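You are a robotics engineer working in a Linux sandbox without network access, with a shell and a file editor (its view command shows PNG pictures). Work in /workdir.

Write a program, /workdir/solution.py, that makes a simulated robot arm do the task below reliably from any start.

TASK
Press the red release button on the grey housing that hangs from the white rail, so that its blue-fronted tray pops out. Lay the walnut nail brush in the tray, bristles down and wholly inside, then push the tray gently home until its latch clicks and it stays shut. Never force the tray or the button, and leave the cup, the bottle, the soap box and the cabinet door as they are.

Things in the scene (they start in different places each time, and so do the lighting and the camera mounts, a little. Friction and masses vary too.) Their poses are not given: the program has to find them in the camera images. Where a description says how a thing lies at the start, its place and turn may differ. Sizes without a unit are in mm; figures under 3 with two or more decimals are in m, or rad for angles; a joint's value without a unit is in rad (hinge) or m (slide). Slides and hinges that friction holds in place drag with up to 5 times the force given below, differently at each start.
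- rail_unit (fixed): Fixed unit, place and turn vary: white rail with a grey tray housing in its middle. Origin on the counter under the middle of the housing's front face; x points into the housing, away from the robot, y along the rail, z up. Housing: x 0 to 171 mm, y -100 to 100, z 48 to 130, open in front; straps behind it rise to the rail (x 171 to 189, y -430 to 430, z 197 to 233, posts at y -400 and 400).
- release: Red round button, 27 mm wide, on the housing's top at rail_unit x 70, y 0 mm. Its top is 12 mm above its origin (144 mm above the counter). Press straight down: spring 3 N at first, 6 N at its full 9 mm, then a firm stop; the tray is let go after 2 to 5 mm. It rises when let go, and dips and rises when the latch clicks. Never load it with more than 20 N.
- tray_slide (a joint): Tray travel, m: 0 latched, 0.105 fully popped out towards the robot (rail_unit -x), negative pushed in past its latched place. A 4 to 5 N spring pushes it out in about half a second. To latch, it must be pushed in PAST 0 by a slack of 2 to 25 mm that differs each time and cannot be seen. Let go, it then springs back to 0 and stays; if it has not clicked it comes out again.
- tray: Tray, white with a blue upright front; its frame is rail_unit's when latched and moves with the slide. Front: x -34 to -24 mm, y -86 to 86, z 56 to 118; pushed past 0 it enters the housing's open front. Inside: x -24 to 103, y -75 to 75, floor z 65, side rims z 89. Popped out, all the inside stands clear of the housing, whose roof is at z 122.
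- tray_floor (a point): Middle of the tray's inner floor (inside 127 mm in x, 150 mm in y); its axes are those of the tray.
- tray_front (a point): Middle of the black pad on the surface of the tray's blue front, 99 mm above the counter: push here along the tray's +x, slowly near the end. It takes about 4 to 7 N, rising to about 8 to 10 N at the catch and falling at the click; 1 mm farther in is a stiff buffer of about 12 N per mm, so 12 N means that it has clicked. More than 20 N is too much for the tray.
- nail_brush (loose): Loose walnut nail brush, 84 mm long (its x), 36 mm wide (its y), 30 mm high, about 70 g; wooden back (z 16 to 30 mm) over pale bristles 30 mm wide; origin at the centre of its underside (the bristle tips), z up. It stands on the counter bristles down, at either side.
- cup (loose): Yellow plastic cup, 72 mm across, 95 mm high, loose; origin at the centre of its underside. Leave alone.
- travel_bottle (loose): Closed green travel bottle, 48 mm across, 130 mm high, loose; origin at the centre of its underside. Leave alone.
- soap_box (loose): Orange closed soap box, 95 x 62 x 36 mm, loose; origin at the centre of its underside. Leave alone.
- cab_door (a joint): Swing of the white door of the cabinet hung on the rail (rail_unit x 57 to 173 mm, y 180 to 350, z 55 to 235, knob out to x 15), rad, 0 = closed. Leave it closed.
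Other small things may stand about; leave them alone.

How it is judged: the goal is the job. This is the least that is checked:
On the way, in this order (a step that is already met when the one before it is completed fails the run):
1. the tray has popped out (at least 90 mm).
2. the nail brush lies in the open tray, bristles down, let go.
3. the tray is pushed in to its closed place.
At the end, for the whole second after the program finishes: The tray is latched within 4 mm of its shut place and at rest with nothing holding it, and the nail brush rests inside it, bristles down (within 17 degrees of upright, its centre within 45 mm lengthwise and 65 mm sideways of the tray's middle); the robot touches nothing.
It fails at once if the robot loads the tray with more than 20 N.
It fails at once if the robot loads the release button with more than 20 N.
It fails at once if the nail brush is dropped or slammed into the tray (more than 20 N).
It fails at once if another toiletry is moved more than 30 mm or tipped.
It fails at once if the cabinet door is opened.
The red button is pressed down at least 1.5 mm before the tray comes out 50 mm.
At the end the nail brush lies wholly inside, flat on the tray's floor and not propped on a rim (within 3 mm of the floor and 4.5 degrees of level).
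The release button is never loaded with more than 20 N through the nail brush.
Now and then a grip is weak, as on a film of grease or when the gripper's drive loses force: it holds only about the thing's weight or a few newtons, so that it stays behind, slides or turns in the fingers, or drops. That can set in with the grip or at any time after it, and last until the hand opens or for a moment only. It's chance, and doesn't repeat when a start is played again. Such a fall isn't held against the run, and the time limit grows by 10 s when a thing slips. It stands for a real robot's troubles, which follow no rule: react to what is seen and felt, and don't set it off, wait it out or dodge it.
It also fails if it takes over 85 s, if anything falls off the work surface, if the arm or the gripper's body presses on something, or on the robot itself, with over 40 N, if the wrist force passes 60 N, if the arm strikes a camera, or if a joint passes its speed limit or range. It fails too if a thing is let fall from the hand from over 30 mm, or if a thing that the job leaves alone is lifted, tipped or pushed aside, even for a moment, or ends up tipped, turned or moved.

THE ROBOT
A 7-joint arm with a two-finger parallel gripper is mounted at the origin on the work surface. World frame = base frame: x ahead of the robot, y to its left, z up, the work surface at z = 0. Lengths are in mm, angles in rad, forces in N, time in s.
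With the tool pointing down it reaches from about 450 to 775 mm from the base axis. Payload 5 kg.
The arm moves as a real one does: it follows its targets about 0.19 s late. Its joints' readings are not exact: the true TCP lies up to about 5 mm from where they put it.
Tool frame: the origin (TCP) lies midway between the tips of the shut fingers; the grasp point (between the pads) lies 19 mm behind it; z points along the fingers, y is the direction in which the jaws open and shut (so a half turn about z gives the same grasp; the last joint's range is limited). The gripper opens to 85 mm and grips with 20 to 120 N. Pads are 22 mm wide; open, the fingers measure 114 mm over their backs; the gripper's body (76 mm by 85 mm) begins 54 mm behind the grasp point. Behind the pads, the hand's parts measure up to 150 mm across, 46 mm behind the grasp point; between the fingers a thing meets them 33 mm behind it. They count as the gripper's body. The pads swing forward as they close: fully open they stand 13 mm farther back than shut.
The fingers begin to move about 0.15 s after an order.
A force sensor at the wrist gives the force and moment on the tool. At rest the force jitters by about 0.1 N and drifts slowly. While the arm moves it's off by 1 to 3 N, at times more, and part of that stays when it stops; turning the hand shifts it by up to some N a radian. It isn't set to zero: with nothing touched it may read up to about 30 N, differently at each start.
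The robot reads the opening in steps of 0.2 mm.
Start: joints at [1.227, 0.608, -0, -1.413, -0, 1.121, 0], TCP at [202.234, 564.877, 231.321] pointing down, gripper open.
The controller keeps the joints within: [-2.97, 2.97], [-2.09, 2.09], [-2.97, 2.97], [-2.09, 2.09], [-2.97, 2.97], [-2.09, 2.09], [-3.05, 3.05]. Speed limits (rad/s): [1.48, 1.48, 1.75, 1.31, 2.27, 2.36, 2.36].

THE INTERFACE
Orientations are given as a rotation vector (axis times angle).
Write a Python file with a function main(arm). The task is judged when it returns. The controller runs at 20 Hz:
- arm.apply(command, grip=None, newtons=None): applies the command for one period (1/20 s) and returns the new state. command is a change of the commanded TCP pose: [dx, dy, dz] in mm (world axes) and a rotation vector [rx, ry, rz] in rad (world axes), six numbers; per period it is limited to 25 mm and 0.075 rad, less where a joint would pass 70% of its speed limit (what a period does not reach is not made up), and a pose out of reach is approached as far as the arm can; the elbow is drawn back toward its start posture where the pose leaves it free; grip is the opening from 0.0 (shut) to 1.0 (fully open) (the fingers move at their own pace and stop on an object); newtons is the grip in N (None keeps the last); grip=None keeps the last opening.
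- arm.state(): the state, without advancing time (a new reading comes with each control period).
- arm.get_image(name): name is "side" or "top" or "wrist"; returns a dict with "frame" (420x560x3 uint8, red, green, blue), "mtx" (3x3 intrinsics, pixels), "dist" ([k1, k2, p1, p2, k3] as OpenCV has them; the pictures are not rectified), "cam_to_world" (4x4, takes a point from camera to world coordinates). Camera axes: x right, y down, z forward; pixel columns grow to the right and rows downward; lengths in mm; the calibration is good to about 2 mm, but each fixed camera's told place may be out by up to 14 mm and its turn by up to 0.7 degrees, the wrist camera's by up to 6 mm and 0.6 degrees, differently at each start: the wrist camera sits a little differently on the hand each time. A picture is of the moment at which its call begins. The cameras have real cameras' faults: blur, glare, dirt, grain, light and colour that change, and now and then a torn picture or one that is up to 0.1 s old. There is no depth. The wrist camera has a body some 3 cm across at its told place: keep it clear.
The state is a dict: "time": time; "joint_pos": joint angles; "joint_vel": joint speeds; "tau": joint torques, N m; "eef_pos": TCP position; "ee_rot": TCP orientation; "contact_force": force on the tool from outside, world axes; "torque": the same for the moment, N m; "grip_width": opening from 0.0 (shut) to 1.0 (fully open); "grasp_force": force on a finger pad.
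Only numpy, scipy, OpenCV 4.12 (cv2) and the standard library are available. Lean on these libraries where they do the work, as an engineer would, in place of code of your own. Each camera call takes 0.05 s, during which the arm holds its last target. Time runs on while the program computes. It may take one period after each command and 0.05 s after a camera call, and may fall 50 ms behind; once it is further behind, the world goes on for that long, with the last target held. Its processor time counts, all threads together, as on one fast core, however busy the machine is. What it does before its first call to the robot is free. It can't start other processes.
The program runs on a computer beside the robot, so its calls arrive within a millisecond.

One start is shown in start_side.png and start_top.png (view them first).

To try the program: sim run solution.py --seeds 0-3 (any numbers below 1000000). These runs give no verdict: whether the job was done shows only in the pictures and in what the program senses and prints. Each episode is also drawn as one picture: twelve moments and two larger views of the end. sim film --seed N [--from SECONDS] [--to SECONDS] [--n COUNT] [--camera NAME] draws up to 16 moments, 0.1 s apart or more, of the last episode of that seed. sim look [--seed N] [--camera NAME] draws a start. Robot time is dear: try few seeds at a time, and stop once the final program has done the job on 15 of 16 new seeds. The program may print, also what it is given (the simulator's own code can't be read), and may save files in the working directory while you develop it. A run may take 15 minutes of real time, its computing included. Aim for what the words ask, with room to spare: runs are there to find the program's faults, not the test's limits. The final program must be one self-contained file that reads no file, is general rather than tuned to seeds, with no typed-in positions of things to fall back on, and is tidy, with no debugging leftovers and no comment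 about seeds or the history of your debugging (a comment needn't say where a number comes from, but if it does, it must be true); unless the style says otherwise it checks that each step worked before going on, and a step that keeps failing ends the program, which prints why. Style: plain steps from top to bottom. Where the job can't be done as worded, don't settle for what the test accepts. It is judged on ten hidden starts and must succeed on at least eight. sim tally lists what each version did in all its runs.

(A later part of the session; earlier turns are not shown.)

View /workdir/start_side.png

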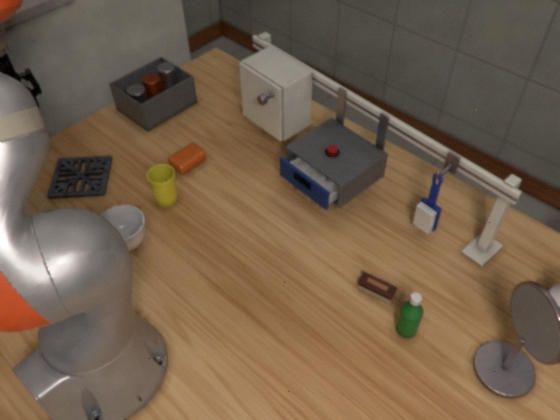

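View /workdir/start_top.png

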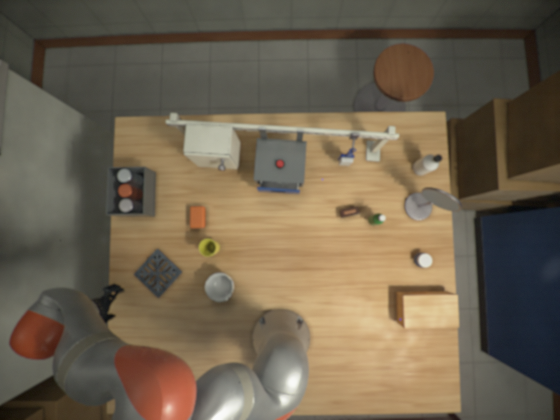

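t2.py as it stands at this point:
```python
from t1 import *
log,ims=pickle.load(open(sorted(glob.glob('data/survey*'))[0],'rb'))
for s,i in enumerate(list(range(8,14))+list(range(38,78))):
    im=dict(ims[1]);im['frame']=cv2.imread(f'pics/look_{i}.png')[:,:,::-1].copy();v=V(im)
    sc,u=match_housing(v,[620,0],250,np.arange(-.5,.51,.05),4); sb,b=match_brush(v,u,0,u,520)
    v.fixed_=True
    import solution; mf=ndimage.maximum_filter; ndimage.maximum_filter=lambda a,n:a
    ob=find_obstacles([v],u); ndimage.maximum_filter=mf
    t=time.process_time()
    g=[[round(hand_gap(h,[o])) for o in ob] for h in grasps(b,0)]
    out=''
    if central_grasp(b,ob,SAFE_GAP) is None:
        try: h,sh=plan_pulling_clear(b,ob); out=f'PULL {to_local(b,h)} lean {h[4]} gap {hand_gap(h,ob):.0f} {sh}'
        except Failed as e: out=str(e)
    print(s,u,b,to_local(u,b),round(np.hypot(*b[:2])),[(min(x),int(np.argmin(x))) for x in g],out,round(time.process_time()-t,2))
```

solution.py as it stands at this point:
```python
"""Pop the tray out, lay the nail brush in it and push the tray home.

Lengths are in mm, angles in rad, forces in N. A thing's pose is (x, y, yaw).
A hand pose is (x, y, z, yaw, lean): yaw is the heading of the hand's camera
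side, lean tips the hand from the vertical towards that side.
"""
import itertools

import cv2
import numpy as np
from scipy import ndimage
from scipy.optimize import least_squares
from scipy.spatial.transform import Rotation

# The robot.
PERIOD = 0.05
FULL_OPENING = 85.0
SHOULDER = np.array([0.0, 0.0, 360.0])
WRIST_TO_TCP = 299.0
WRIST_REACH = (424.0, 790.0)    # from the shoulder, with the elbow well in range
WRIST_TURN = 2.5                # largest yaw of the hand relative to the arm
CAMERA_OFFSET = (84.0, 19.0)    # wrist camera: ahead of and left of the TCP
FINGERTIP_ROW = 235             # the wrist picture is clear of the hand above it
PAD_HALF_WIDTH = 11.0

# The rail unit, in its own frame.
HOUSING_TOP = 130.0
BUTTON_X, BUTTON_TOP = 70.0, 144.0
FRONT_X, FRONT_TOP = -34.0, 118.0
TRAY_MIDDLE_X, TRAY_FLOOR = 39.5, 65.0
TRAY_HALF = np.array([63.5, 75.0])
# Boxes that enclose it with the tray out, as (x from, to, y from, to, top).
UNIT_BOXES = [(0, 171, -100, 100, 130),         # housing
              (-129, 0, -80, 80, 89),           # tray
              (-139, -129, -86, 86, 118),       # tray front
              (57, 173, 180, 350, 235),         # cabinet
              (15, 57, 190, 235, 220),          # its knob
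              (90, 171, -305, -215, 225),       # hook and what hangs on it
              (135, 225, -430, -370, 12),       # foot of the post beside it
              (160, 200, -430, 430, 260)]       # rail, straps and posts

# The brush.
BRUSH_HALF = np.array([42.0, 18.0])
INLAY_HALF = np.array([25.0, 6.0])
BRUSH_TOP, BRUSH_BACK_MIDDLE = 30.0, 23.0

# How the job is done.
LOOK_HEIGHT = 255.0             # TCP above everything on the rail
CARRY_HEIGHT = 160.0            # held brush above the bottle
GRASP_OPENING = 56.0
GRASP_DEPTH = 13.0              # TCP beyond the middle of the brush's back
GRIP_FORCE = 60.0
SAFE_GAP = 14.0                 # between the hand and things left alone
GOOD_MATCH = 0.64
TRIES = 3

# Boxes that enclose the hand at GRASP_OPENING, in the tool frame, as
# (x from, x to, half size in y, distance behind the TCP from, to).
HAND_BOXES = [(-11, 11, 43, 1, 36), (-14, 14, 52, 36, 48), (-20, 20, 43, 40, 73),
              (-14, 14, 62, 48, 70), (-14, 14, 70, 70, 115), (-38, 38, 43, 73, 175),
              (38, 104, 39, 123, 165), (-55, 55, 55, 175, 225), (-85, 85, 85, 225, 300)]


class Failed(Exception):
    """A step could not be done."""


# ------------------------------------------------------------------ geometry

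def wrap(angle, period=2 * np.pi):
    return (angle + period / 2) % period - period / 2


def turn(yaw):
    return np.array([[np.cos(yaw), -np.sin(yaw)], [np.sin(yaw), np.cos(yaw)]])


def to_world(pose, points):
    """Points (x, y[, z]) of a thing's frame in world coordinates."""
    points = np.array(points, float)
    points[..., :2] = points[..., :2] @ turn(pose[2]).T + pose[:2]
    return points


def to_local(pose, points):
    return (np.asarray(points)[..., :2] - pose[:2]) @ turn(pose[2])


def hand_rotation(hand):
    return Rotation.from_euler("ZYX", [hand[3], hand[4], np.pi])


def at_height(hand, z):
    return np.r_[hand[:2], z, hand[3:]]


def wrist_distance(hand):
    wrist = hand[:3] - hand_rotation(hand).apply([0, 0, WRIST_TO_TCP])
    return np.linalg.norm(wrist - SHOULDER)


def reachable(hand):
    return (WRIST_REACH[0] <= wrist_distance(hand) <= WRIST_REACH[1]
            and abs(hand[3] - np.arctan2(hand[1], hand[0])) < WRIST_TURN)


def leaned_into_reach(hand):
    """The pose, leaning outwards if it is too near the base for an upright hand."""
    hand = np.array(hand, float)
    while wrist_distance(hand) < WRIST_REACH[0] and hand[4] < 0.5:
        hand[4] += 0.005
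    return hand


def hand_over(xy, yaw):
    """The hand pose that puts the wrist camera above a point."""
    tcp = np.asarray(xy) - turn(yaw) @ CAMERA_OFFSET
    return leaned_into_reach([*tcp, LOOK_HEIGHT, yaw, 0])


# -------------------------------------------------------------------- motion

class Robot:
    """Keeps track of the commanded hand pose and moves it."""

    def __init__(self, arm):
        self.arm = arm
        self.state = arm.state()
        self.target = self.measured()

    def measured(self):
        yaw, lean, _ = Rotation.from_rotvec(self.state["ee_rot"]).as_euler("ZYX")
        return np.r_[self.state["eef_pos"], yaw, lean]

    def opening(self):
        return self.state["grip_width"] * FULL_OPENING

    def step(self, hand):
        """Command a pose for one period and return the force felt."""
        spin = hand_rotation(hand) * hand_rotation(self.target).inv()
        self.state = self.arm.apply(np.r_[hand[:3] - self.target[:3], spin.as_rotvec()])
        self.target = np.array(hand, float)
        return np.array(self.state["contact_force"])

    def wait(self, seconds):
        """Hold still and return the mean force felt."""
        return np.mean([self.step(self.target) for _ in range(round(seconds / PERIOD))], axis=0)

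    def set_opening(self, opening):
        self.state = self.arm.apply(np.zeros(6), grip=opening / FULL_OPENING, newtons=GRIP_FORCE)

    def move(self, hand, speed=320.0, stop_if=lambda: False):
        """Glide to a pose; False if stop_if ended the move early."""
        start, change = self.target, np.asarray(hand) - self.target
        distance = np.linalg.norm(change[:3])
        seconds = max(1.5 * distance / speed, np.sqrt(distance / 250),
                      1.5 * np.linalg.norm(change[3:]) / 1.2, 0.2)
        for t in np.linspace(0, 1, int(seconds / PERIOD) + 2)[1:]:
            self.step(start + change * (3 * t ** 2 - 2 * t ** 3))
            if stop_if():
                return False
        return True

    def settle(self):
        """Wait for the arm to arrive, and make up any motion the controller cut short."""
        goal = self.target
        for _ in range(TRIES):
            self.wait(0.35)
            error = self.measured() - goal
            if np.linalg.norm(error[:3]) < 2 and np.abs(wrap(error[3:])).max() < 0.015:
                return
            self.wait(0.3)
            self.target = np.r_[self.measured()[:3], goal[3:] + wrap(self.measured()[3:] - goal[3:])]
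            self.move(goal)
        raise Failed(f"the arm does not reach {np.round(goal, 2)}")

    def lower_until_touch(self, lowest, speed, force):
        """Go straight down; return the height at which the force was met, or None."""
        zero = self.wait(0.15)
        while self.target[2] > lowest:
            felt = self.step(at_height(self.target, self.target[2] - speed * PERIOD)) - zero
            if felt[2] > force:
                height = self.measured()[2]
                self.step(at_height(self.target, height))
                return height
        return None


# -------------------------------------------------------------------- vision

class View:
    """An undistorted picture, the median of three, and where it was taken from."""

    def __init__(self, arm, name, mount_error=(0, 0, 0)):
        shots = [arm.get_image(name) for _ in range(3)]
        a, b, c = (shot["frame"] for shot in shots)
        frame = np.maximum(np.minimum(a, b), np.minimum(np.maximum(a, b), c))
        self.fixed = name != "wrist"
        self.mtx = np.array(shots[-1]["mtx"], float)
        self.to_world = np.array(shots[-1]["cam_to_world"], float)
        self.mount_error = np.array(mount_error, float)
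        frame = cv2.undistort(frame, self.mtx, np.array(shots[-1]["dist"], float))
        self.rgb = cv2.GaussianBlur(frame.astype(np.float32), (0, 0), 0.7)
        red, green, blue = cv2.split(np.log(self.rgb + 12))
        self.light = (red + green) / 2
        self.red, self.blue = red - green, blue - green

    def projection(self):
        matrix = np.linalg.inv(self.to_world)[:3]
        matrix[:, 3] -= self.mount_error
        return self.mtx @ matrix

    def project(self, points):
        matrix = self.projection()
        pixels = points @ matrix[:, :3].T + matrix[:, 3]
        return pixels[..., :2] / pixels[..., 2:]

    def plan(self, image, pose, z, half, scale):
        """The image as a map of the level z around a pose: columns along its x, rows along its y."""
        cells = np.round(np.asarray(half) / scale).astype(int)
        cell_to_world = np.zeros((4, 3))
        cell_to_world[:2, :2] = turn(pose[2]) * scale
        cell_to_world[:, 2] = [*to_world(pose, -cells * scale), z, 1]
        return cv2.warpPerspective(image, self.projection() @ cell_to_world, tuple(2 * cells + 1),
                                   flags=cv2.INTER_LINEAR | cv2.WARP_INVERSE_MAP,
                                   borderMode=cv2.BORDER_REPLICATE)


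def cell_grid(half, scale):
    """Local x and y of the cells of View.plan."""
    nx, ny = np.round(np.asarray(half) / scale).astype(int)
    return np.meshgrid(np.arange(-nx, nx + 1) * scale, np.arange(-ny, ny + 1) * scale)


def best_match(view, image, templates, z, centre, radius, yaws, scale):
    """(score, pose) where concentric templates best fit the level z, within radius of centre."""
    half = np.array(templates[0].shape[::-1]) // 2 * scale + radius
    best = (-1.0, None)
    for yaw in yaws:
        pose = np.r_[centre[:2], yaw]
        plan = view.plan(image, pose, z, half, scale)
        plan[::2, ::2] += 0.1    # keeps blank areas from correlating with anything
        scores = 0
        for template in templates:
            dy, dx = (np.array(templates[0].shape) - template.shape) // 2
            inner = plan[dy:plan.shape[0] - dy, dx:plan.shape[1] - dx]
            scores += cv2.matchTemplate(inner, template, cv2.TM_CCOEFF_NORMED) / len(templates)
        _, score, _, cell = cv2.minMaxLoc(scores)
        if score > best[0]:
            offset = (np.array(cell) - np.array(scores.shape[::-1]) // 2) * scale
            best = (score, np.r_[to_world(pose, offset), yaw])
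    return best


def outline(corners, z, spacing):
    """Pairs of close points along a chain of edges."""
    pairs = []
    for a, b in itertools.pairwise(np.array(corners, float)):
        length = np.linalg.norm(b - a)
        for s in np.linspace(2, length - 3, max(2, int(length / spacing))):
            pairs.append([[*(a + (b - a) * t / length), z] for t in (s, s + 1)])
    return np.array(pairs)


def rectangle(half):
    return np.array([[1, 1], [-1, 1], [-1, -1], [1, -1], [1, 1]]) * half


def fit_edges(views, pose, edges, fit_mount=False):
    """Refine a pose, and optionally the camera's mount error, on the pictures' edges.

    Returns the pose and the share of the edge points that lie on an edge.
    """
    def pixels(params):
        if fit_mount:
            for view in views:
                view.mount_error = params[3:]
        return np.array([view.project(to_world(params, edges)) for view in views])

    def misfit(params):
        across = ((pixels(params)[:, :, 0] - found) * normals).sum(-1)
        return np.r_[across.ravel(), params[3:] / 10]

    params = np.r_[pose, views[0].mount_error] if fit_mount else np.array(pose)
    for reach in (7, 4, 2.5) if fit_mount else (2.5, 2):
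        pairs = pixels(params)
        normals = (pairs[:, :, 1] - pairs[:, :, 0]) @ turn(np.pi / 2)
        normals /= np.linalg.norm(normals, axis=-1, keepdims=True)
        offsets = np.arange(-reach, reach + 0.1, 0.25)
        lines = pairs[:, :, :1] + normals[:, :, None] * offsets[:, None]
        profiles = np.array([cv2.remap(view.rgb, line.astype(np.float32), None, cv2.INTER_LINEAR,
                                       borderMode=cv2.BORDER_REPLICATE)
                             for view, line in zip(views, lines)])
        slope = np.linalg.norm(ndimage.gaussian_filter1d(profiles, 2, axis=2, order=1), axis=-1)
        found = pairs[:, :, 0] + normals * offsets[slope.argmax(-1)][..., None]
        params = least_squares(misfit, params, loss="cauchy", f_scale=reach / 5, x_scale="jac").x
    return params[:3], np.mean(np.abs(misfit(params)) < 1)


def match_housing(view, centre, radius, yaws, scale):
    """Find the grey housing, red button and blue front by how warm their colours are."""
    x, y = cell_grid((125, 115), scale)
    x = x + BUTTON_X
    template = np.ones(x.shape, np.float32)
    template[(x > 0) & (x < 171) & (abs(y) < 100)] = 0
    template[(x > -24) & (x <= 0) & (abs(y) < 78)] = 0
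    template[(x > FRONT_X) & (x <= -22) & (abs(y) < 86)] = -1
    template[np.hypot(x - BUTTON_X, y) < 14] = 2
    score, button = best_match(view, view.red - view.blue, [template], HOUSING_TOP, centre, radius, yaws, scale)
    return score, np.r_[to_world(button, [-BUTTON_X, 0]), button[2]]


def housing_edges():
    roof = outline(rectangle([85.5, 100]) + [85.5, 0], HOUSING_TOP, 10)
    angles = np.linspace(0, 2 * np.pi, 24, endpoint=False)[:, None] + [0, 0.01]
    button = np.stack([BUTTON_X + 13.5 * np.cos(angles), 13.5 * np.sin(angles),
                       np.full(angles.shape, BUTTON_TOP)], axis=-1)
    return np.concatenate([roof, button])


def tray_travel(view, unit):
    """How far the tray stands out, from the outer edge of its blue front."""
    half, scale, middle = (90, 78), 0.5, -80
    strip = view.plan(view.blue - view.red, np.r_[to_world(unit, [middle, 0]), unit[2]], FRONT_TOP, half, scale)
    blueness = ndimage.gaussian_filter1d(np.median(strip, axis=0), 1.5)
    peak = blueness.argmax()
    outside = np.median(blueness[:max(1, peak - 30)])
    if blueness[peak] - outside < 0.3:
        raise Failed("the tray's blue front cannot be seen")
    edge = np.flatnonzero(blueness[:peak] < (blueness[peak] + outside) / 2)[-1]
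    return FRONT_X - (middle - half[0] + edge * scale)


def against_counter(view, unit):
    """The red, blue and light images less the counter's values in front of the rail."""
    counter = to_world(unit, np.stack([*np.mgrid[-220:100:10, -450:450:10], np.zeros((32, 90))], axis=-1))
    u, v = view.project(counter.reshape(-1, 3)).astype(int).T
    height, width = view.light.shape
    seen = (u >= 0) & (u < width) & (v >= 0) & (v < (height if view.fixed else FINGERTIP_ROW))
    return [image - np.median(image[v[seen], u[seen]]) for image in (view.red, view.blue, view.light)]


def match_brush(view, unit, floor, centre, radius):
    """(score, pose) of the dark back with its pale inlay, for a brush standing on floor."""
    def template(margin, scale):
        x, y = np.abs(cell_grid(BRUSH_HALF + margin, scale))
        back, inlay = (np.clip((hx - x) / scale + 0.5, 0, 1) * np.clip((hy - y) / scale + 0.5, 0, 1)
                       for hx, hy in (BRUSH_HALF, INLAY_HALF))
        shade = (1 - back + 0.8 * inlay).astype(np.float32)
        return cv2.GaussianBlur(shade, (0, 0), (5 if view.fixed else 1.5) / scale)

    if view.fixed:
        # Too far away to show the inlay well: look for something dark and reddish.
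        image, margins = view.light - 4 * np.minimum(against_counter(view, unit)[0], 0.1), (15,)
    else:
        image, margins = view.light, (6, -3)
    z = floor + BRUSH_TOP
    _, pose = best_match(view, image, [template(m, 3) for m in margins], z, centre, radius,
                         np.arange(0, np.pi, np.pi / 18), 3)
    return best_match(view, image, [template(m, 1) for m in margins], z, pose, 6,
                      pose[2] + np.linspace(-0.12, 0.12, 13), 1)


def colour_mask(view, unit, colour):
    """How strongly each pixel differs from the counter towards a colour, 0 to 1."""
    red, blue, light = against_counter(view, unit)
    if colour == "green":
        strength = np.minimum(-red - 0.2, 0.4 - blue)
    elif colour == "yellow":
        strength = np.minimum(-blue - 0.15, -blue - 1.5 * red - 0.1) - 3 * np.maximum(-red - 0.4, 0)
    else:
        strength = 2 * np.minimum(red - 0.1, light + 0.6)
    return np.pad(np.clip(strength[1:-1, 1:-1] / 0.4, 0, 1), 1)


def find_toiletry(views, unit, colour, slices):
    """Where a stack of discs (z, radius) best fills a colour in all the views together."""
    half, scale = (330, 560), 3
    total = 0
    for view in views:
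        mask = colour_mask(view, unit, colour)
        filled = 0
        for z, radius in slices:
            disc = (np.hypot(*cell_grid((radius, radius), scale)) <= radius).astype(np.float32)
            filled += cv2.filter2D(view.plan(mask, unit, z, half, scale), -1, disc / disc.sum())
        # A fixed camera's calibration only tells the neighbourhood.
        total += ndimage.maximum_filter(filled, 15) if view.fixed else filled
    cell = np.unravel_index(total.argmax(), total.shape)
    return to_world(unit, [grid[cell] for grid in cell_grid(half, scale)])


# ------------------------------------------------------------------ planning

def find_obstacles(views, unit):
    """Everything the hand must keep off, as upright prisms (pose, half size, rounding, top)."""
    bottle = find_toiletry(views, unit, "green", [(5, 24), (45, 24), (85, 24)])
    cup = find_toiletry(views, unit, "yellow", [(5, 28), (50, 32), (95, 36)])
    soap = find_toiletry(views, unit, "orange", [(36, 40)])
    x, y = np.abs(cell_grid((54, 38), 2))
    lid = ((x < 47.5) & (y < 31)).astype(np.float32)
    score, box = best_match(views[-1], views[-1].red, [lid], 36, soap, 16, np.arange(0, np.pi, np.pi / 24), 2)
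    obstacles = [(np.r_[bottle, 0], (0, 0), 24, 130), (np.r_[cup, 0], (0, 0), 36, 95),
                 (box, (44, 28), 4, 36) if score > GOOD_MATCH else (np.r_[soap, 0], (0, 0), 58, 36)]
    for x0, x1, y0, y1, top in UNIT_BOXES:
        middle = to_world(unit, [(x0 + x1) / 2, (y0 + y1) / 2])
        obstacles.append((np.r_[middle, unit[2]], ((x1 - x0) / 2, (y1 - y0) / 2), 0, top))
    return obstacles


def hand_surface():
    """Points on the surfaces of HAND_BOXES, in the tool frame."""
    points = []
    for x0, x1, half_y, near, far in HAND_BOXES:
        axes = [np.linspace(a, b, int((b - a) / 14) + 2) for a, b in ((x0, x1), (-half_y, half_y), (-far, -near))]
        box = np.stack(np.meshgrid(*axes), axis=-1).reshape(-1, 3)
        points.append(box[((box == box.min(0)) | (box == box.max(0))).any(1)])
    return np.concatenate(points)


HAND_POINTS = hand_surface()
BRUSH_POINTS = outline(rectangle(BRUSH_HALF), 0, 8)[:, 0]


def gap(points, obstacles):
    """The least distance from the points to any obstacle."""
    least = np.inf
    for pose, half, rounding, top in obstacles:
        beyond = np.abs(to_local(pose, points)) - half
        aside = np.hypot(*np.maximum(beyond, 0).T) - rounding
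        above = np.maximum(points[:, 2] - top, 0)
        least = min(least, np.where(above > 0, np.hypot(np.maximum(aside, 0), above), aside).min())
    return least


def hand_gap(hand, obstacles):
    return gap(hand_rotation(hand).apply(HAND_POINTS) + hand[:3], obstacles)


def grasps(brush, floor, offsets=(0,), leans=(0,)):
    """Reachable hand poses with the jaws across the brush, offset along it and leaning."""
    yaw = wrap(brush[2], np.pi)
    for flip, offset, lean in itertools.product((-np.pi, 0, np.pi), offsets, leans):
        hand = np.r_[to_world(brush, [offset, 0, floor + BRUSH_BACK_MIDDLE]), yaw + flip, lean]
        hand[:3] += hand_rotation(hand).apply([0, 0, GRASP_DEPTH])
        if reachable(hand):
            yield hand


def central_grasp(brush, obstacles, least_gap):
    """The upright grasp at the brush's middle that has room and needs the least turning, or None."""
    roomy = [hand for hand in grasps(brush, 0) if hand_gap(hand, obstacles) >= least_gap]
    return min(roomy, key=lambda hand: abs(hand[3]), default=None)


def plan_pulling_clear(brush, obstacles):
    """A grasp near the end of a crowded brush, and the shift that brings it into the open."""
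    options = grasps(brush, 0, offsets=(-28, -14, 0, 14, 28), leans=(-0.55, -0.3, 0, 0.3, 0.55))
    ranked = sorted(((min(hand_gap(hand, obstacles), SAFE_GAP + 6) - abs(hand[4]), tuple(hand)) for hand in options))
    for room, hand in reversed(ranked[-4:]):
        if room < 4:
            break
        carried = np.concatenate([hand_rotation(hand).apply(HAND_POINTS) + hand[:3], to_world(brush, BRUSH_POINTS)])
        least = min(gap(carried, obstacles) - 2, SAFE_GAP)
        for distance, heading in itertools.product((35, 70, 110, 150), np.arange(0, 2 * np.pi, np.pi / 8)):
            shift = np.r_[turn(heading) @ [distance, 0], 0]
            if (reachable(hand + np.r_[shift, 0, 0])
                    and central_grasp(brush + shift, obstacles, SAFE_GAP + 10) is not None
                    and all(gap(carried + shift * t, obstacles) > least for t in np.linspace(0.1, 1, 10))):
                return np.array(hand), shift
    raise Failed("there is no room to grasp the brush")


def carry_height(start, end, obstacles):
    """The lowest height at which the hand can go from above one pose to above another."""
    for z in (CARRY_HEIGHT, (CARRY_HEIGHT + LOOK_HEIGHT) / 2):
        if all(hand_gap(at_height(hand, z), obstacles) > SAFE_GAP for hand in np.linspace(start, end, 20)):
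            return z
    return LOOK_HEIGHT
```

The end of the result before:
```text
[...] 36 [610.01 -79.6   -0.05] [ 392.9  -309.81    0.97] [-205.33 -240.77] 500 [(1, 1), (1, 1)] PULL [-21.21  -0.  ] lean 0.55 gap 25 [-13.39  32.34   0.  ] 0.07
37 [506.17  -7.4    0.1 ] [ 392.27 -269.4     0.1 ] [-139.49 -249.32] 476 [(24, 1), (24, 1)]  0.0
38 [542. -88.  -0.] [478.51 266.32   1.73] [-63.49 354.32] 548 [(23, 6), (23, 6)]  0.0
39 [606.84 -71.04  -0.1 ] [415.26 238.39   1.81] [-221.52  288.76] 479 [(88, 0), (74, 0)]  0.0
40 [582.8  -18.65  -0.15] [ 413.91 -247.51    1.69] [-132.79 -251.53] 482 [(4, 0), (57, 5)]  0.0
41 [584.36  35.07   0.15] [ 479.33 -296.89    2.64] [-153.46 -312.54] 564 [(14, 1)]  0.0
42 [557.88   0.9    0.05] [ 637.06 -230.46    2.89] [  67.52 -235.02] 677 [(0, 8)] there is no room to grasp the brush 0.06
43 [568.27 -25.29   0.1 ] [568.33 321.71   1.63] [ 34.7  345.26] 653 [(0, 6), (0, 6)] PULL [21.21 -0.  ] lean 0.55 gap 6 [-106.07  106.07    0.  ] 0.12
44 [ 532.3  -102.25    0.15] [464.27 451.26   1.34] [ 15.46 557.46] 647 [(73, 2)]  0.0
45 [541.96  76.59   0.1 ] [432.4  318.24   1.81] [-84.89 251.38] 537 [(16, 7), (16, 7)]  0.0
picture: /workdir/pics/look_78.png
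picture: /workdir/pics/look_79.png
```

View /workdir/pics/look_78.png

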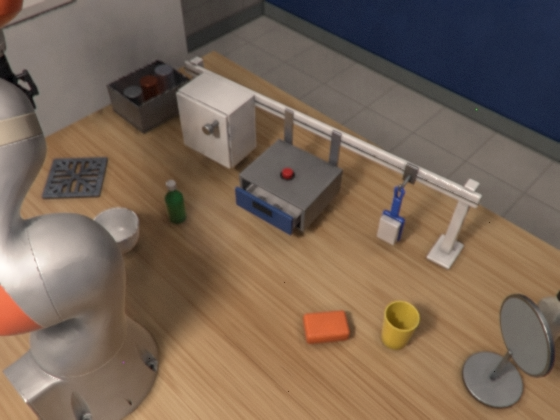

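```bash
cd /workdir; for s in 34 43 27; do sim look --seed $s; done; sim look --seed 35 --camera wrist; sim look --seed 34 --camera wrist; sim look --seed 43 --camera wrist; python3 -c "
import cv2,numpy as np
L=lambda i:cv2.imread(f'pics/look_{i}.png')
Z=lambda a:cv2.resize(a,(560,420),interpolation=cv2.INTER_CUBIC)
top=[Z(L(32+s)[130:280,130:330]) for s in (35,34,43)]
side=[Z(L(i)[60:270,100:380]) for i in (78,80,81)]
cv2.imwrite('m1.png',np.vstack([np.hstack(top),np.hstack(side),np.hstack([L(83),L(84),L(85)])]))"
```

View /workdir/m1.png

```text
picture: /workdir/pics/look_80.png
picture: /workdir/pics/look_81.png
picture: /workdir/pics/look_82.png
picture: /workdir/pics/look_83.png
picture: /workdir/pics/look_84.png
picture: /workdir/pics/look_85.png
```

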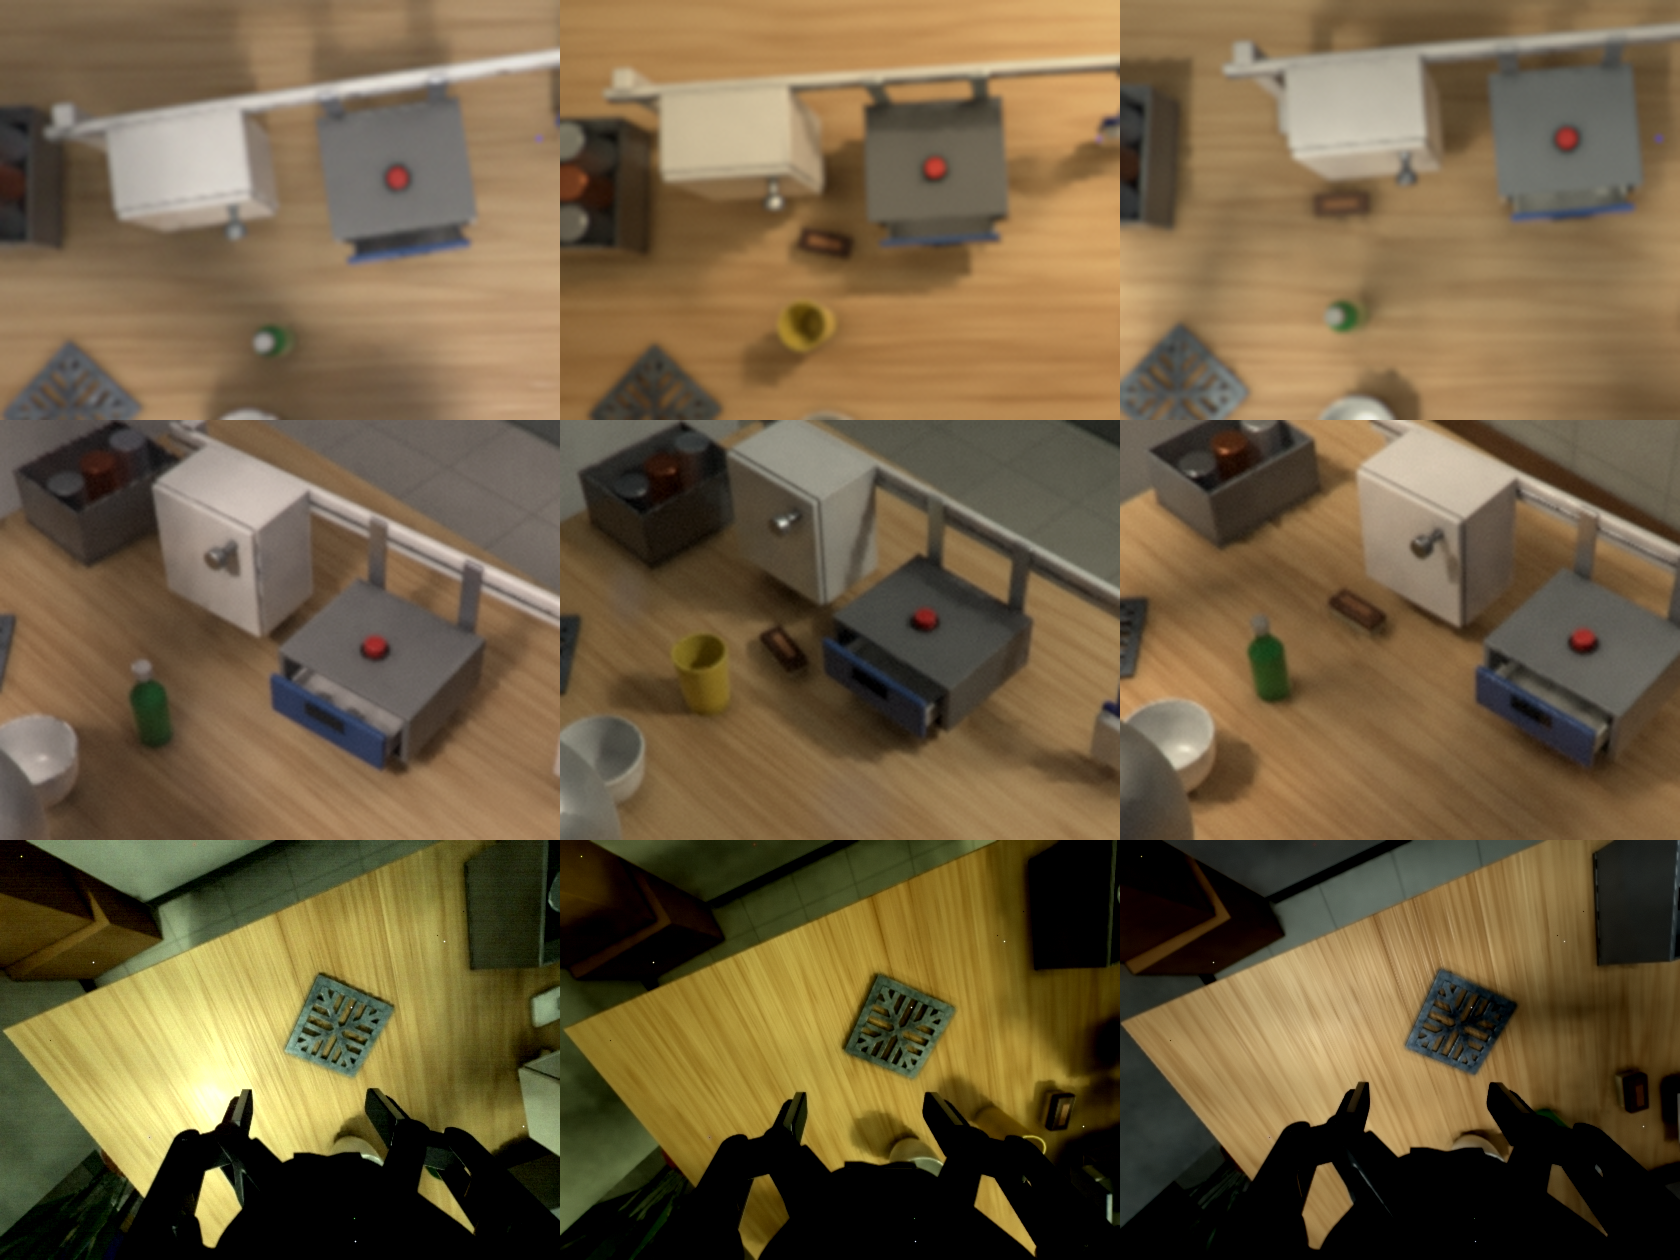

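```bash
cd /workdir; python3 - <<'E'
s=open('solution.py').read()
def rep(a,b,n=1):
    global s
    assert a in s,a
    s=s.replace(a,b)
rep('''A hand pose is (x, y, z, yaw, lean): yaw is the heading of the hand's camera
side, lean tips the hand from the vertical towards that side.''','''A hand pose is (x, y, z, yaw, lean, roll): yaw is the heading of the hand's
camera side, lean tips the hand towards that side and roll towards a finger.''')
rep('[hand[3], hand[4], np.pi])','[hand[3], hand[4], hand[5] + np.pi])')
rep('LOOK_HEIGHT, yaw, 0])','LOOK_HEIGHT, yaw, 0, 0])')
rep('''        self.target = self.measured()

    def measured(self):
        yaw, lean, _ = Rotation.from_rotvec(self.state["ee_rot"]).as_euler("ZYX")
        return np.r_[self.state["eef_pos"], yaw, lean]
''','''        self.height_error = 0.0
        self.target = self.measured()

    def measured(self):
        yaw, lean, roll = Rotation.from_rotvec(self.state["ee_rot"]).as_euler("ZYX")
        x, y, z = self.state["eef_pos"]
        return np.array([x, y, z - self.height_error, yaw, lean, wrap(roll - np.pi)])

    def correct_height(self, error):
        """Take note that the arm reads this much too high."""
        self.height_error += error
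        self.target = at_height(self.target, self.target[2] - error)
''')
a=s.index('# Boxes that enclose the hand');b=s.index('class Failed')
s=s[:a]+'''# The hand at GRASP_OPENING, in the tool frame, by distance behind the TCP.
# Fingers, body and camera are boxes (x from, to, half size in y, behind from, to);
# the wrist is cylinders (radius, behind from, to).
HAND_BOXES = [(-11, 11, 37, 4, 20), (-11, 11, 43, 20, 36), (-14, 14, 52, 36, 48),
              (-20, 20, 43, 40, 73), (-14, 14, 62, 48, 70), (-14, 14, 70, 70, 115),
              (-38, 38, 43, 73, 135), (38, 104, 39, 123, 165)]
WRIST_CYLINDERS = [(48, 135, 170), (54, 170, 220), (70, 220, 255), (90, 255, 300)]


'''+s[b:]
rep('"""Points on the surfaces of HAND_BOXES, in the tool frame."""','"""Points on the surface of the hand and wrist, in the tool frame."""')
rep('''    return np.concatenate(points)


HAND''','''    for radius, near, far in WRIST_CYLINDERS:
        angle, behind = np.meshgrid(np.linspace(0, 2 * np.pi, 28), np.linspace(near, far, 4))
        points.append(np.stack([radius * np.cos(angle), radius * np.sin(angle), -behind], axis=-1).reshape(-1, 3))
    return np.concatenate(points)


HAND''')
a=s.index('def hand_gap');b=s.index('def carry_height')
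s=s[:a]+'''def hand_points(hand):
    return hand_rotation(hand).apply(HAND_POINTS) + hand[:3]


def grasps(brush, floor, offsets=(0,), leans=(0,), rolls=(0,)):
    """Reachable hand poses with the jaws across the brush, offset along it and tipped."""
    yaw = wrap(brush[2], np.pi)
    for flip, offset, lean, roll in itertools.product((-np.pi, 0, np.pi), offsets, leans, rolls):
        hand = np.r_[to_world(brush, [offset, 0, floor + BRUSH_BACK_MIDDLE]), yaw + flip, lean, roll]
        hand[:3] += hand_rotation(hand).apply([0, 0, GRASP_DEPTH])
        if reachable(hand):
            hand[2] += max(0, floor + 4 - hand_points(hand)[:, 2].min())
            yield hand


def central_grasp(brush, obstacles, least_gap):
    """The upright grasp at the brush's middle that has room and needs the least turning, or None."""
    roomy = [hand for hand in grasps(brush, 0) if gap(hand_points(hand), obstacles) >= least_gap]
    return min(roomy, key=lambda hand: abs(hand[3]), default=None)


def plan_pulling_clear(brush, obstacles):
    """A grasp that fits beside a crowded brush, and the shift that brings the brush into the open."""
    def merit(hand):
        awkward = 4 * abs(hand[4]) + 16 * abs(hand[5]) + abs(hand[3]) + 0.03 * np.hypot(*to_local(brush, hand))
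        return min(gap(hand_points(hand), obstacles), SAFE_GAP + 8) - awkward

    options = grasps(brush, 0, offsets=(-28, 0, 28), leans=(-0.55, -0.3, 0, 0.3, 0.55), rolls=(-0.25, 0, 0.25))
    for hand in sorted(options, key=merit, reverse=True)[:4]:
        room = gap(hand_points(hand), obstacles)
        if room < LEAST_GAP:
            continue
        body = to_world(brush, BRUSH_POINTS)
        fence = [thing for thing in obstacles if gap(body, [thing]) > 0]    # not what it lies under
        body_room = min(gap(body, fence), SAFE_GAP)
        for distance, heading in itertools.product((35, 70, 110, 150), np.arange(0, 2 * np.pi, np.pi / 8)):
            shift = np.r_[turn(heading) @ [distance, 0], 0]
            if (reachable(hand + np.r_[shift, 0, 0, 0])
                    and central_grasp(brush + shift, obstacles, SAFE_GAP + 10) is not None
                    and all(gap(hand_points(hand) + shift * t, obstacles) > min(room, SAFE_GAP) - 1
                            and gap(body + shift * t, fence) > body_room - 1 for t in np.linspace(0.1, 1, 10))):
                return hand, shift
    raise Failed("there is no room to grasp the brush")


'''+s[b:]
rep("hand_gap(at_height(hand, z), obstacles)","gap(hand_points(at_height(hand, z)), obstacles)")
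rep("GOOD_MATCH =","LEAST_GAP = 5.0                 # accepted where there is no more room\nGOOD_MATCH =")
s+='''

# --------------------------------------------------------------------- steps

def locate_unit_roughly(views):
    """The rail unit's pose from the fixed camera that shows it best."""
    ahead = np.array([620, 0])    # middle of the arm's reach
    score, unit = max((match_housing(view, ahead, 260, np.arange(-0.6, 0.61, 0.05), 4) for view in views),
                      key=lambda match: match[0])
    if score < 0.45:
        raise Failed("the housing cannot be seen")
    return unit


def look_from_above(robot, xy, yaw, mount_error):
    """A wrist picture from above a point."""
    if robot.target[2] < LOOK_HEIGHT - 30:
        robot.move(at_height(robot.target, LOOK_HEIGHT - 10))
    robot.move(hand_over(xy, yaw))
    robot.settle()
    return View(robot.arm, "wrist", mount_error)


def find_brush(robot, unit, guesses, mount_error):
    """Look at the guesses, then along the rail; return a picture from above the brush and its pose."""
    sweep = [to_world(unit, [-90, y]) for y in (-330, 0, 330)]
    for spot in [*guesses, *sweep]:
        for _ in range(2):
            view = look_from_above(robot, spot[:2], np.arctan2(spot[1], spot[0]), mount_error)
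            score, brush = match_brush(view, unit, 0, spot, 260)
            print("brush", score, brush)
            if score < GOOD_MATCH - 0.06:
                break
            if score >= GOOD_MATCH and np.hypot(*(brush[:2] - spot[:2])) < 90:
                return view, brush
            spot = brush
    raise Failed("no upright brush can be seen on the counter")


def measure_unit(robot, unit):
    """Fit the unit's pose and the wrist camera's mount error to two views with the hand turned."""
    for _ in range(TRIES):
        views = []
        for yaw in (np.copysign(1.1, robot.target[3]), 0):
            views.append(look_from_above(robot, to_world(unit, [60, 0]), unit[2] + yaw, np.zeros(3)))
            _, unit = match_housing(views[-1], to_world(unit, [BUTTON_X, 0]), 60,
                                    unit[2] + np.linspace(-0.1, 0.1, 11), 2)
        unit, share = fit_edges(views, unit, housing_edges(), fit_mount=True)
        print("unit", unit, share, views[0].mount_error)
        if share > 0.5 and np.linalg.norm(views[0].mount_error) < 18:
            return unit, views
    raise Failed("the housing's edges do not fit the wrist pictures")


def look_at_tray(robot, unit, mount_error):
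    return look_from_above(robot, to_world(unit, [-20, 0]), unit[2], mount_error)


def pop_tray_out(robot, unit, mount_error):
    """Press the button with the shut fingers; return how far the tray then stands out."""
    robot.set_opening(0)
    above = np.r_[to_world(unit, [BUTTON_X, 0]), BUTTON_TOP + 10, unit[2], 0, 0]
    for _ in range(TRIES):
        robot.move(at_height(above, BUTTON_TOP + 50))
        robot.move(above)
        robot.settle()
        zero = robot.wait(0.1)
        touch = robot.lower_until_touch(BUTTON_TOP - 9, speed=10, force=2)
        print("button", touch)
        if touch is not None:
            robot.correct_height(touch - BUTTON_TOP)
            robot.move(at_height(above, BUTTON_TOP - 7), speed=12,
                       stop_if=lambda: robot.state["contact_force"][2] - zero[2] > 9)
            robot.wait(0.3)
        robot.move(at_height(above, BUTTON_TOP + 50))
        travel = tray_travel(look_at_tray(robot, unit, mount_error), unit)
        print("travel", travel)
        if travel > 95:
            return travel
    raise Failed("the tray does not pop out")


def holding_brush(robot):
    return abs(robot.opening() - 2 * BRUSH_HALF[1]) < 7


def grip(robot, hand):
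    """Come down on a grasp from above and close; True if the brush is between the pads."""
    robot.set_opening(GRASP_OPENING)
    robot.move(at_height(hand, LOOK_HEIGHT))
    robot.move(at_height(hand, hand[2] + 32), speed=260)
    robot.settle()
    zero = robot.wait(0.1)
    if not robot.move(hand, speed=45, stop_if=lambda: np.linalg.norm(robot.state["contact_force"] - zero) > 7):
        robot.step(at_height(hand, robot.measured()[2] + 3))
        return False
    robot.wait(0.2)
    robot.set_opening(0)
    robot.wait(0.7)
    print("grip", robot.opening(), robot.state["grasp_force"])
    return holding_brush(robot)


def let_go(robot):
    robot.set_opening(GRASP_OPENING)
    robot.wait(0.5)


def pull_clear(robot, brush, obstacles):
    """Draw a crowded brush into the open, just above the counter; return where it should now be."""
    hand, shift = plan_pulling_clear(brush, obstacles)
    print("pull", hand, shift, gap(hand_points(hand), obstacles))
    if grip(robot, hand):
        robot.move(hand + [0, 0, 3, 0, 0, 0])
        robot.move(robot.target + np.r_[shift, 0, 0, 0], speed=120)
        robot.move(at_height(robot.target, hand[2] + 1))
        robot.wait(0.2)
        brush = brush + shift
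    let_go(robot)
    return brush


def carry_to_tray(robot, tray, obstacles):
    """Carry the gripped brush over and set it on the tray's floor; False if it was lost on the way."""
    def lost():
        return not holding_brush(robot)

    seated = np.r_[tray[:2], TRAY_FLOOR + BRUSH_BACK_MIDDLE - GRASP_DEPTH, tray[2], 0, 0]
    height = carry_height(robot.target, seated, obstacles)
    if not (robot.move(at_height(robot.target, height), speed=200, stop_if=lost)
            and robot.move(at_height(seated, height), speed=260, stop_if=lost)):
        return False
    robot.settle()
    View(robot.arm, "wrist")
    robot.move(at_height(seated, seated[2] + 8), speed=120)
    robot.settle()
    touch = robot.lower_until_touch(seated[2] - 5, speed=6, force=2)
    print("touch", touch - seated[2] if touch else None)
    return True


def brush_in_tray(view, unit, tray):
    """The brush's pose if it is seen upright in the tray, and the room between it and the nearest rim."""
    score, brush = match_brush(view, unit, TRAY_FLOOR, tray, 66)
    room = (TRAY_HALF - np.abs(to_local(tray, to_world(brush, BRUSH_POINTS)))).min()
    print("in tray", score, to_local(tray, brush), wrap(brush[2] - tray[2], np.pi), room)
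    return (brush, room) if score >= GOOD_MATCH else (None, None)


def push_tray_home(robot, unit, travel, mount_error):
    """Push the tray in with the shut fingers until it is felt to reach the buffer behind the latch."""
    def behind_front(out):
        xy = to_world(unit, [FRONT_X - out - PAD_HALF_WIDTH, 0])
        return leaned_into_reach([*xy, 100, unit[2], 0, 0])

    inwards = np.r_[turn(unit[2])[:, 0], 0]
    robot.set_opening(0)
    for _ in range(TRIES):
        out = travel + 18
        robot.move(at_height(behind_front(out), CARRY_HEIGHT))
        robot.move(behind_front(out), speed=200)
        robot.settle()
        zero = robot.wait(0.2)
        load = 0
        while out > -32 and load < 12:
            out -= np.clip(2 * (out - 3), 3, 45) * PERIOD
            load = (zero - robot.step(behind_front(out))) @ inwards
        print("pushed", out, load)
        robot.step(behind_front(out + 2))
        robot.move(behind_front(15), speed=40)
        robot.move(at_height(robot.target, CARRY_HEIGHT))
        travel = tray_travel(look_at_tray(robot, unit, mount_error), unit)
        print("travel", travel)
        if abs(travel) < 6:
            return
    raise Failed("the tray does not latch")


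def put_brush_away(arm):
    robot = Robot(arm)

    # Survey the scene, the brush first because the open tray may hide it.
    views = [View(arm, "top"), View(arm, "side")]
    unit = locate_unit_roughly(views)
    guesses = sorted((match_brush(view, unit, 0, to_world(unit, [-80, y]), 240)
                      for view, y in itertools.product(views[:1], (-330, 330))), key=lambda match: -match[0])
    brush_view, brush = find_brush(robot, unit, [pose for _, pose in guesses], np.zeros(3))
    unit, housing_views = measure_unit(robot, unit)
    mount_error = brush_view.mount_error = housing_views[0].mount_error
    _, brush = match_brush(brush_view, unit, 0, brush, 21)
    obstacles = find_obstacles([*views, *housing_views, brush_view], unit)
    print("brush", brush, to_local(unit, brush), [np.round(o[0], 1) for o in obstacles[:3]])

    # Pop the tray out.
    travel = pop_tray_out(robot, unit, mount_error)
    tray = np.r_[to_world(unit, [TRAY_MIDDLE_X - travel, 0]), unit[2]]

    # Lay the brush in it.
    for _ in range(TRIES + 1):
        hand = central_grasp(brush, obstacles, SAFE_GAP)
        if hand is None:
            brush = pull_clear(robot, brush, obstacles)
        elif grip(robot, hand) and carry_to_tray(robot, tray, obstacles):
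            let_go(robot)
            found, room = brush_in_tray(look_at_tray(robot, unit, mount_error), unit, tray)
            if found is not None and room > 0:
                break
        else:
            let_go(robot)
        _, brush = find_brush(robot, unit, [brush], mount_error)
    else:
        raise Failed("the brush does not stay in the fingers")

    # Shut the tray.
    push_tray_home(robot, unit, travel, mount_error)


def main(arm):
    try:
        put_brush_away(arm)
        print("Done: the brush lies in the tray and the tray is latched.")
    except Failed as reason:
        print(f"Stopped: {reason}.")
'''
open('solution.py','w').write(s)
t=open('t2.py').read().replace("hand_gap(h,[o])","gap(hand_points(h),[o])").replace("hand_gap(h,ob)","gap(hand_points(h),ob)").replace("lean {h[4]}","lean {h[3:]}")
open('t2.py','w').write(t)
E
python3 t2.py | grep -E "PULL|room"
cat > tail.py <<'E'


_main = main
class _Rec:
    def __init__(s, arm): s.arm=arm; s.log=[]; s.ims=[]; s.n=0
    def state(s): return s.arm.state()
    def apply(s, c, grip=None, newtons=None):
        st=s.arm.apply(c, grip=grip, newtons=newtons); s.log.append((np.array(c),grip,st)); return st
    def get_image(s, n):
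        im=s.arm.get_image(n); im['name']=n; im['state']=s.arm.state(); s.ims.append(im); return im
def main(arm):
    import pickle, time, builtins, traceback
    np.set_printoptions(precision=2,suppress=True,linewidth=170)
    r=_Rec(arm)
    globals()['print']=lambda *a: builtins.print(f"[{arm.state()['time']:.1f}]",*[round(float(x),2) if isinstance(x,(float,np.floating)) else x for x in a])
    try: _main(r)
    except Exception: builtins.print(traceback.format_exc())
    finally:
        f=f'data/run_{time.time():.2f}.pkl'; builtins.print(f); pickle.dump((r.log,r.ims),open(f,'wb'))
E
cat > dev.sh <<'E'
#!/bin/bash
cd /workdir; cat solution.py tail.py ${2:-/dev/null} > dev.py; sim run dev.py --seeds $1
E
chmod +x dev.sh; ./dev.sh 1
```

```text
2 [532.06  65.1   -0.1 ] [ 469.12 -365.9    -0.06] [ -19.6  -435.13] 595 [(-20, 0)] PULL [-21.21   0.  ] lean [-0.06 -0.55  0.  ] gap 17 [49.5 49.5  0. ] 0.06
3 [498.  32.  -0.] [810.05 -77.05   0.76] [ 312.05 -109.05] 814 [] there is no room to grasp the brush 0.03
4 [542.02  84.21  -0.1 ] [ 534.25 -261.25    0.99] [  26.76 -344.51] 595 [(8, 8), (0, 8)] PULL [ 3.84 -0.  ] lean [-2.15  0.3   0.  ] gap 21 [-32.34  13.39   0.  ] 0.08
5 [610.41   8.49  -0.05] [ 597.35 -249.61    2.79] [  -0.15 -258.43] 647 [(0, 8)] PULL [24.16  0.  ] lean [-0.35 -0.3   0.  ] gap 31 [ -42.1  -101.63    0.  ] 0.09
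8 [613.01  19.68   0.05] [475.38 425.18   2.81] [-117.19  411.88] 638 [(4, 1), (4, 1)] PULL [-28.   0.] lean [-0.33  0.    0.  ] gap 24 [35.  0.  0.] 0.07
12 [546.77  11.37  -0.1 ] [ 399.46 -178.05    1.71] [-127.66 -203.18] 437 [(3, 0), (11, 0)] there is no room to grasp the brush 0.26
15 [540.83 112.47  -0.1 ] [425.79 230.42   1.61] [-126.24  105.89] 484 [(0, 4), (0, 4)] PULL [24.16 -0.  ] lean [-1.53 -0.3   0.  ] gap 28 [-101.63   42.1     0.  ] 0.12
17 [558.68  15.08  -0.05] [432.41 387.33   2.48] [-144.71  365.47] 581 [(6, 1), (6, 1)] PULL [28. -0.] lean [-0.66  0.    0.  ] gap 27 [32.34 13.39  0.  ] 0.08
18 [533.24  36.85  -0.1 ] [536.49 452.06   0.41] [-38.23 413.46] 702 [(-52, 2)] there is no room to grasp the brush 0.03
21 [564.53 101.43  -0.15] [529.67 338.65   1.12] [-69.93 229.35] 629 [(14, 7)] PULL [28.   -3.22] lean [ 1.12  0.   -0.25] gap 26 [ 0. 35.  0.] 0.04
22 [ 592.04 -121.55    0.05] [443.29 378.96   0.97] [-123.55  507.32] 583 [(13, 0)] PULL [3.84 0.  ] lean [ 0.97 -0.3   0.  ] gap 38 [ 0. 35.  0.] 0.05
24 [510. -52.  -0.] [ 326.84 -232.8     2.11] [-183.16 -180.8 ] 401 [] PULL [-28.   0.] lean [-1.03  0.    0.  ] gap 61 [35.  0.  0.] 0.03
27 [521.13  65.02  -0.05] [519.1  368.64   1.98] [-17.2  303.14] 637 [(0, 6), (4, 6)] PULL [24.16 -0.  ] lean [-1.16 -0.3   0.  ] gap 22 [-24.75  24.75   0.  ] 0.08
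28 [577.87   2.32  -0.15] [ 510.79 -118.84    1.49] [ -48.23 -129.82] 524 [(7, 3), (7, 3)] PULL [-24.16   0.  ] lean [ 1.49 -0.3   0.  ] gap 27 [-32.34 -13.39   0.  ] 0.09
34 [530.11  75.6    0.05] [506.32 251.4    1.36] [-14.98 176.77] 565 [(0, 7), (0, 7)] there is no room to grasp the brush 0.07
36 [610.01 -79.6   -0.05] [ 392.9  -309.81    0.97] [-205.33 -240.77] 500 [(1, 1), (1, 1)] PULL [-21.21  -0.  ] lean [ 0.97 -0.55  0.  ] gap 25 [-13.39  32.34   0.  ] 0.07
42 [557.88   0.9    0.05] [ 637.06 -230.46    2.89] [  67.52 -235.02] 677 [(0, 8)] there is no room to grasp the brush 0.15
43 [568.27 -25.29   0.1 ] [568.33 321.71   1.63] [ 34.7  345.26] 653 [(0, 6), (0, 6)] PULL [21.21 -0.  ] lean [1.63 0.55 0.  ] gap 8 [-77.78  77.78   0.  ] 0.11
seed 1: ran (44.37 s, 0.32 s of it while the program computed)
  peaks (forces smoothed over 0.04 s; joint_speed as a share of its limit): {'wrist_N': 25.99, 'joint_speed': 0.66}
  printed:
    [2.2] brush 0.75 [337.04 385.71   0.25]
    [6.6] unit [529.11  55.37   0.14] 0.88 [ 5.14 -3.02  0.53]
    [6.8] brush [343.21 384.76   0.25] [-136.94  352.57] [array([ 417.6, -285. ,    0. ]), array([455.2, 420.6,   0. ]), array([ 452.5, -401.2,    0. ])]
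    [9.6] button 146.31
    [13.2] travel 104.0
    [18.7] grip 34.56 59.19
    [25.5] touch 0.13
    [27.9] in tray 0.7 [-2.01 -1.1 ] -0.01 19.36
    [39.9] pushed -15.81 12.36
    [43.1] travel 0.0
    [43.1] Done: the brush lies in the tray and the tray is latched.
    data/run_1799220501.19.pkl
seed 1 drawn, picture: /workdir/pics/film_6_1.png
1 run
```

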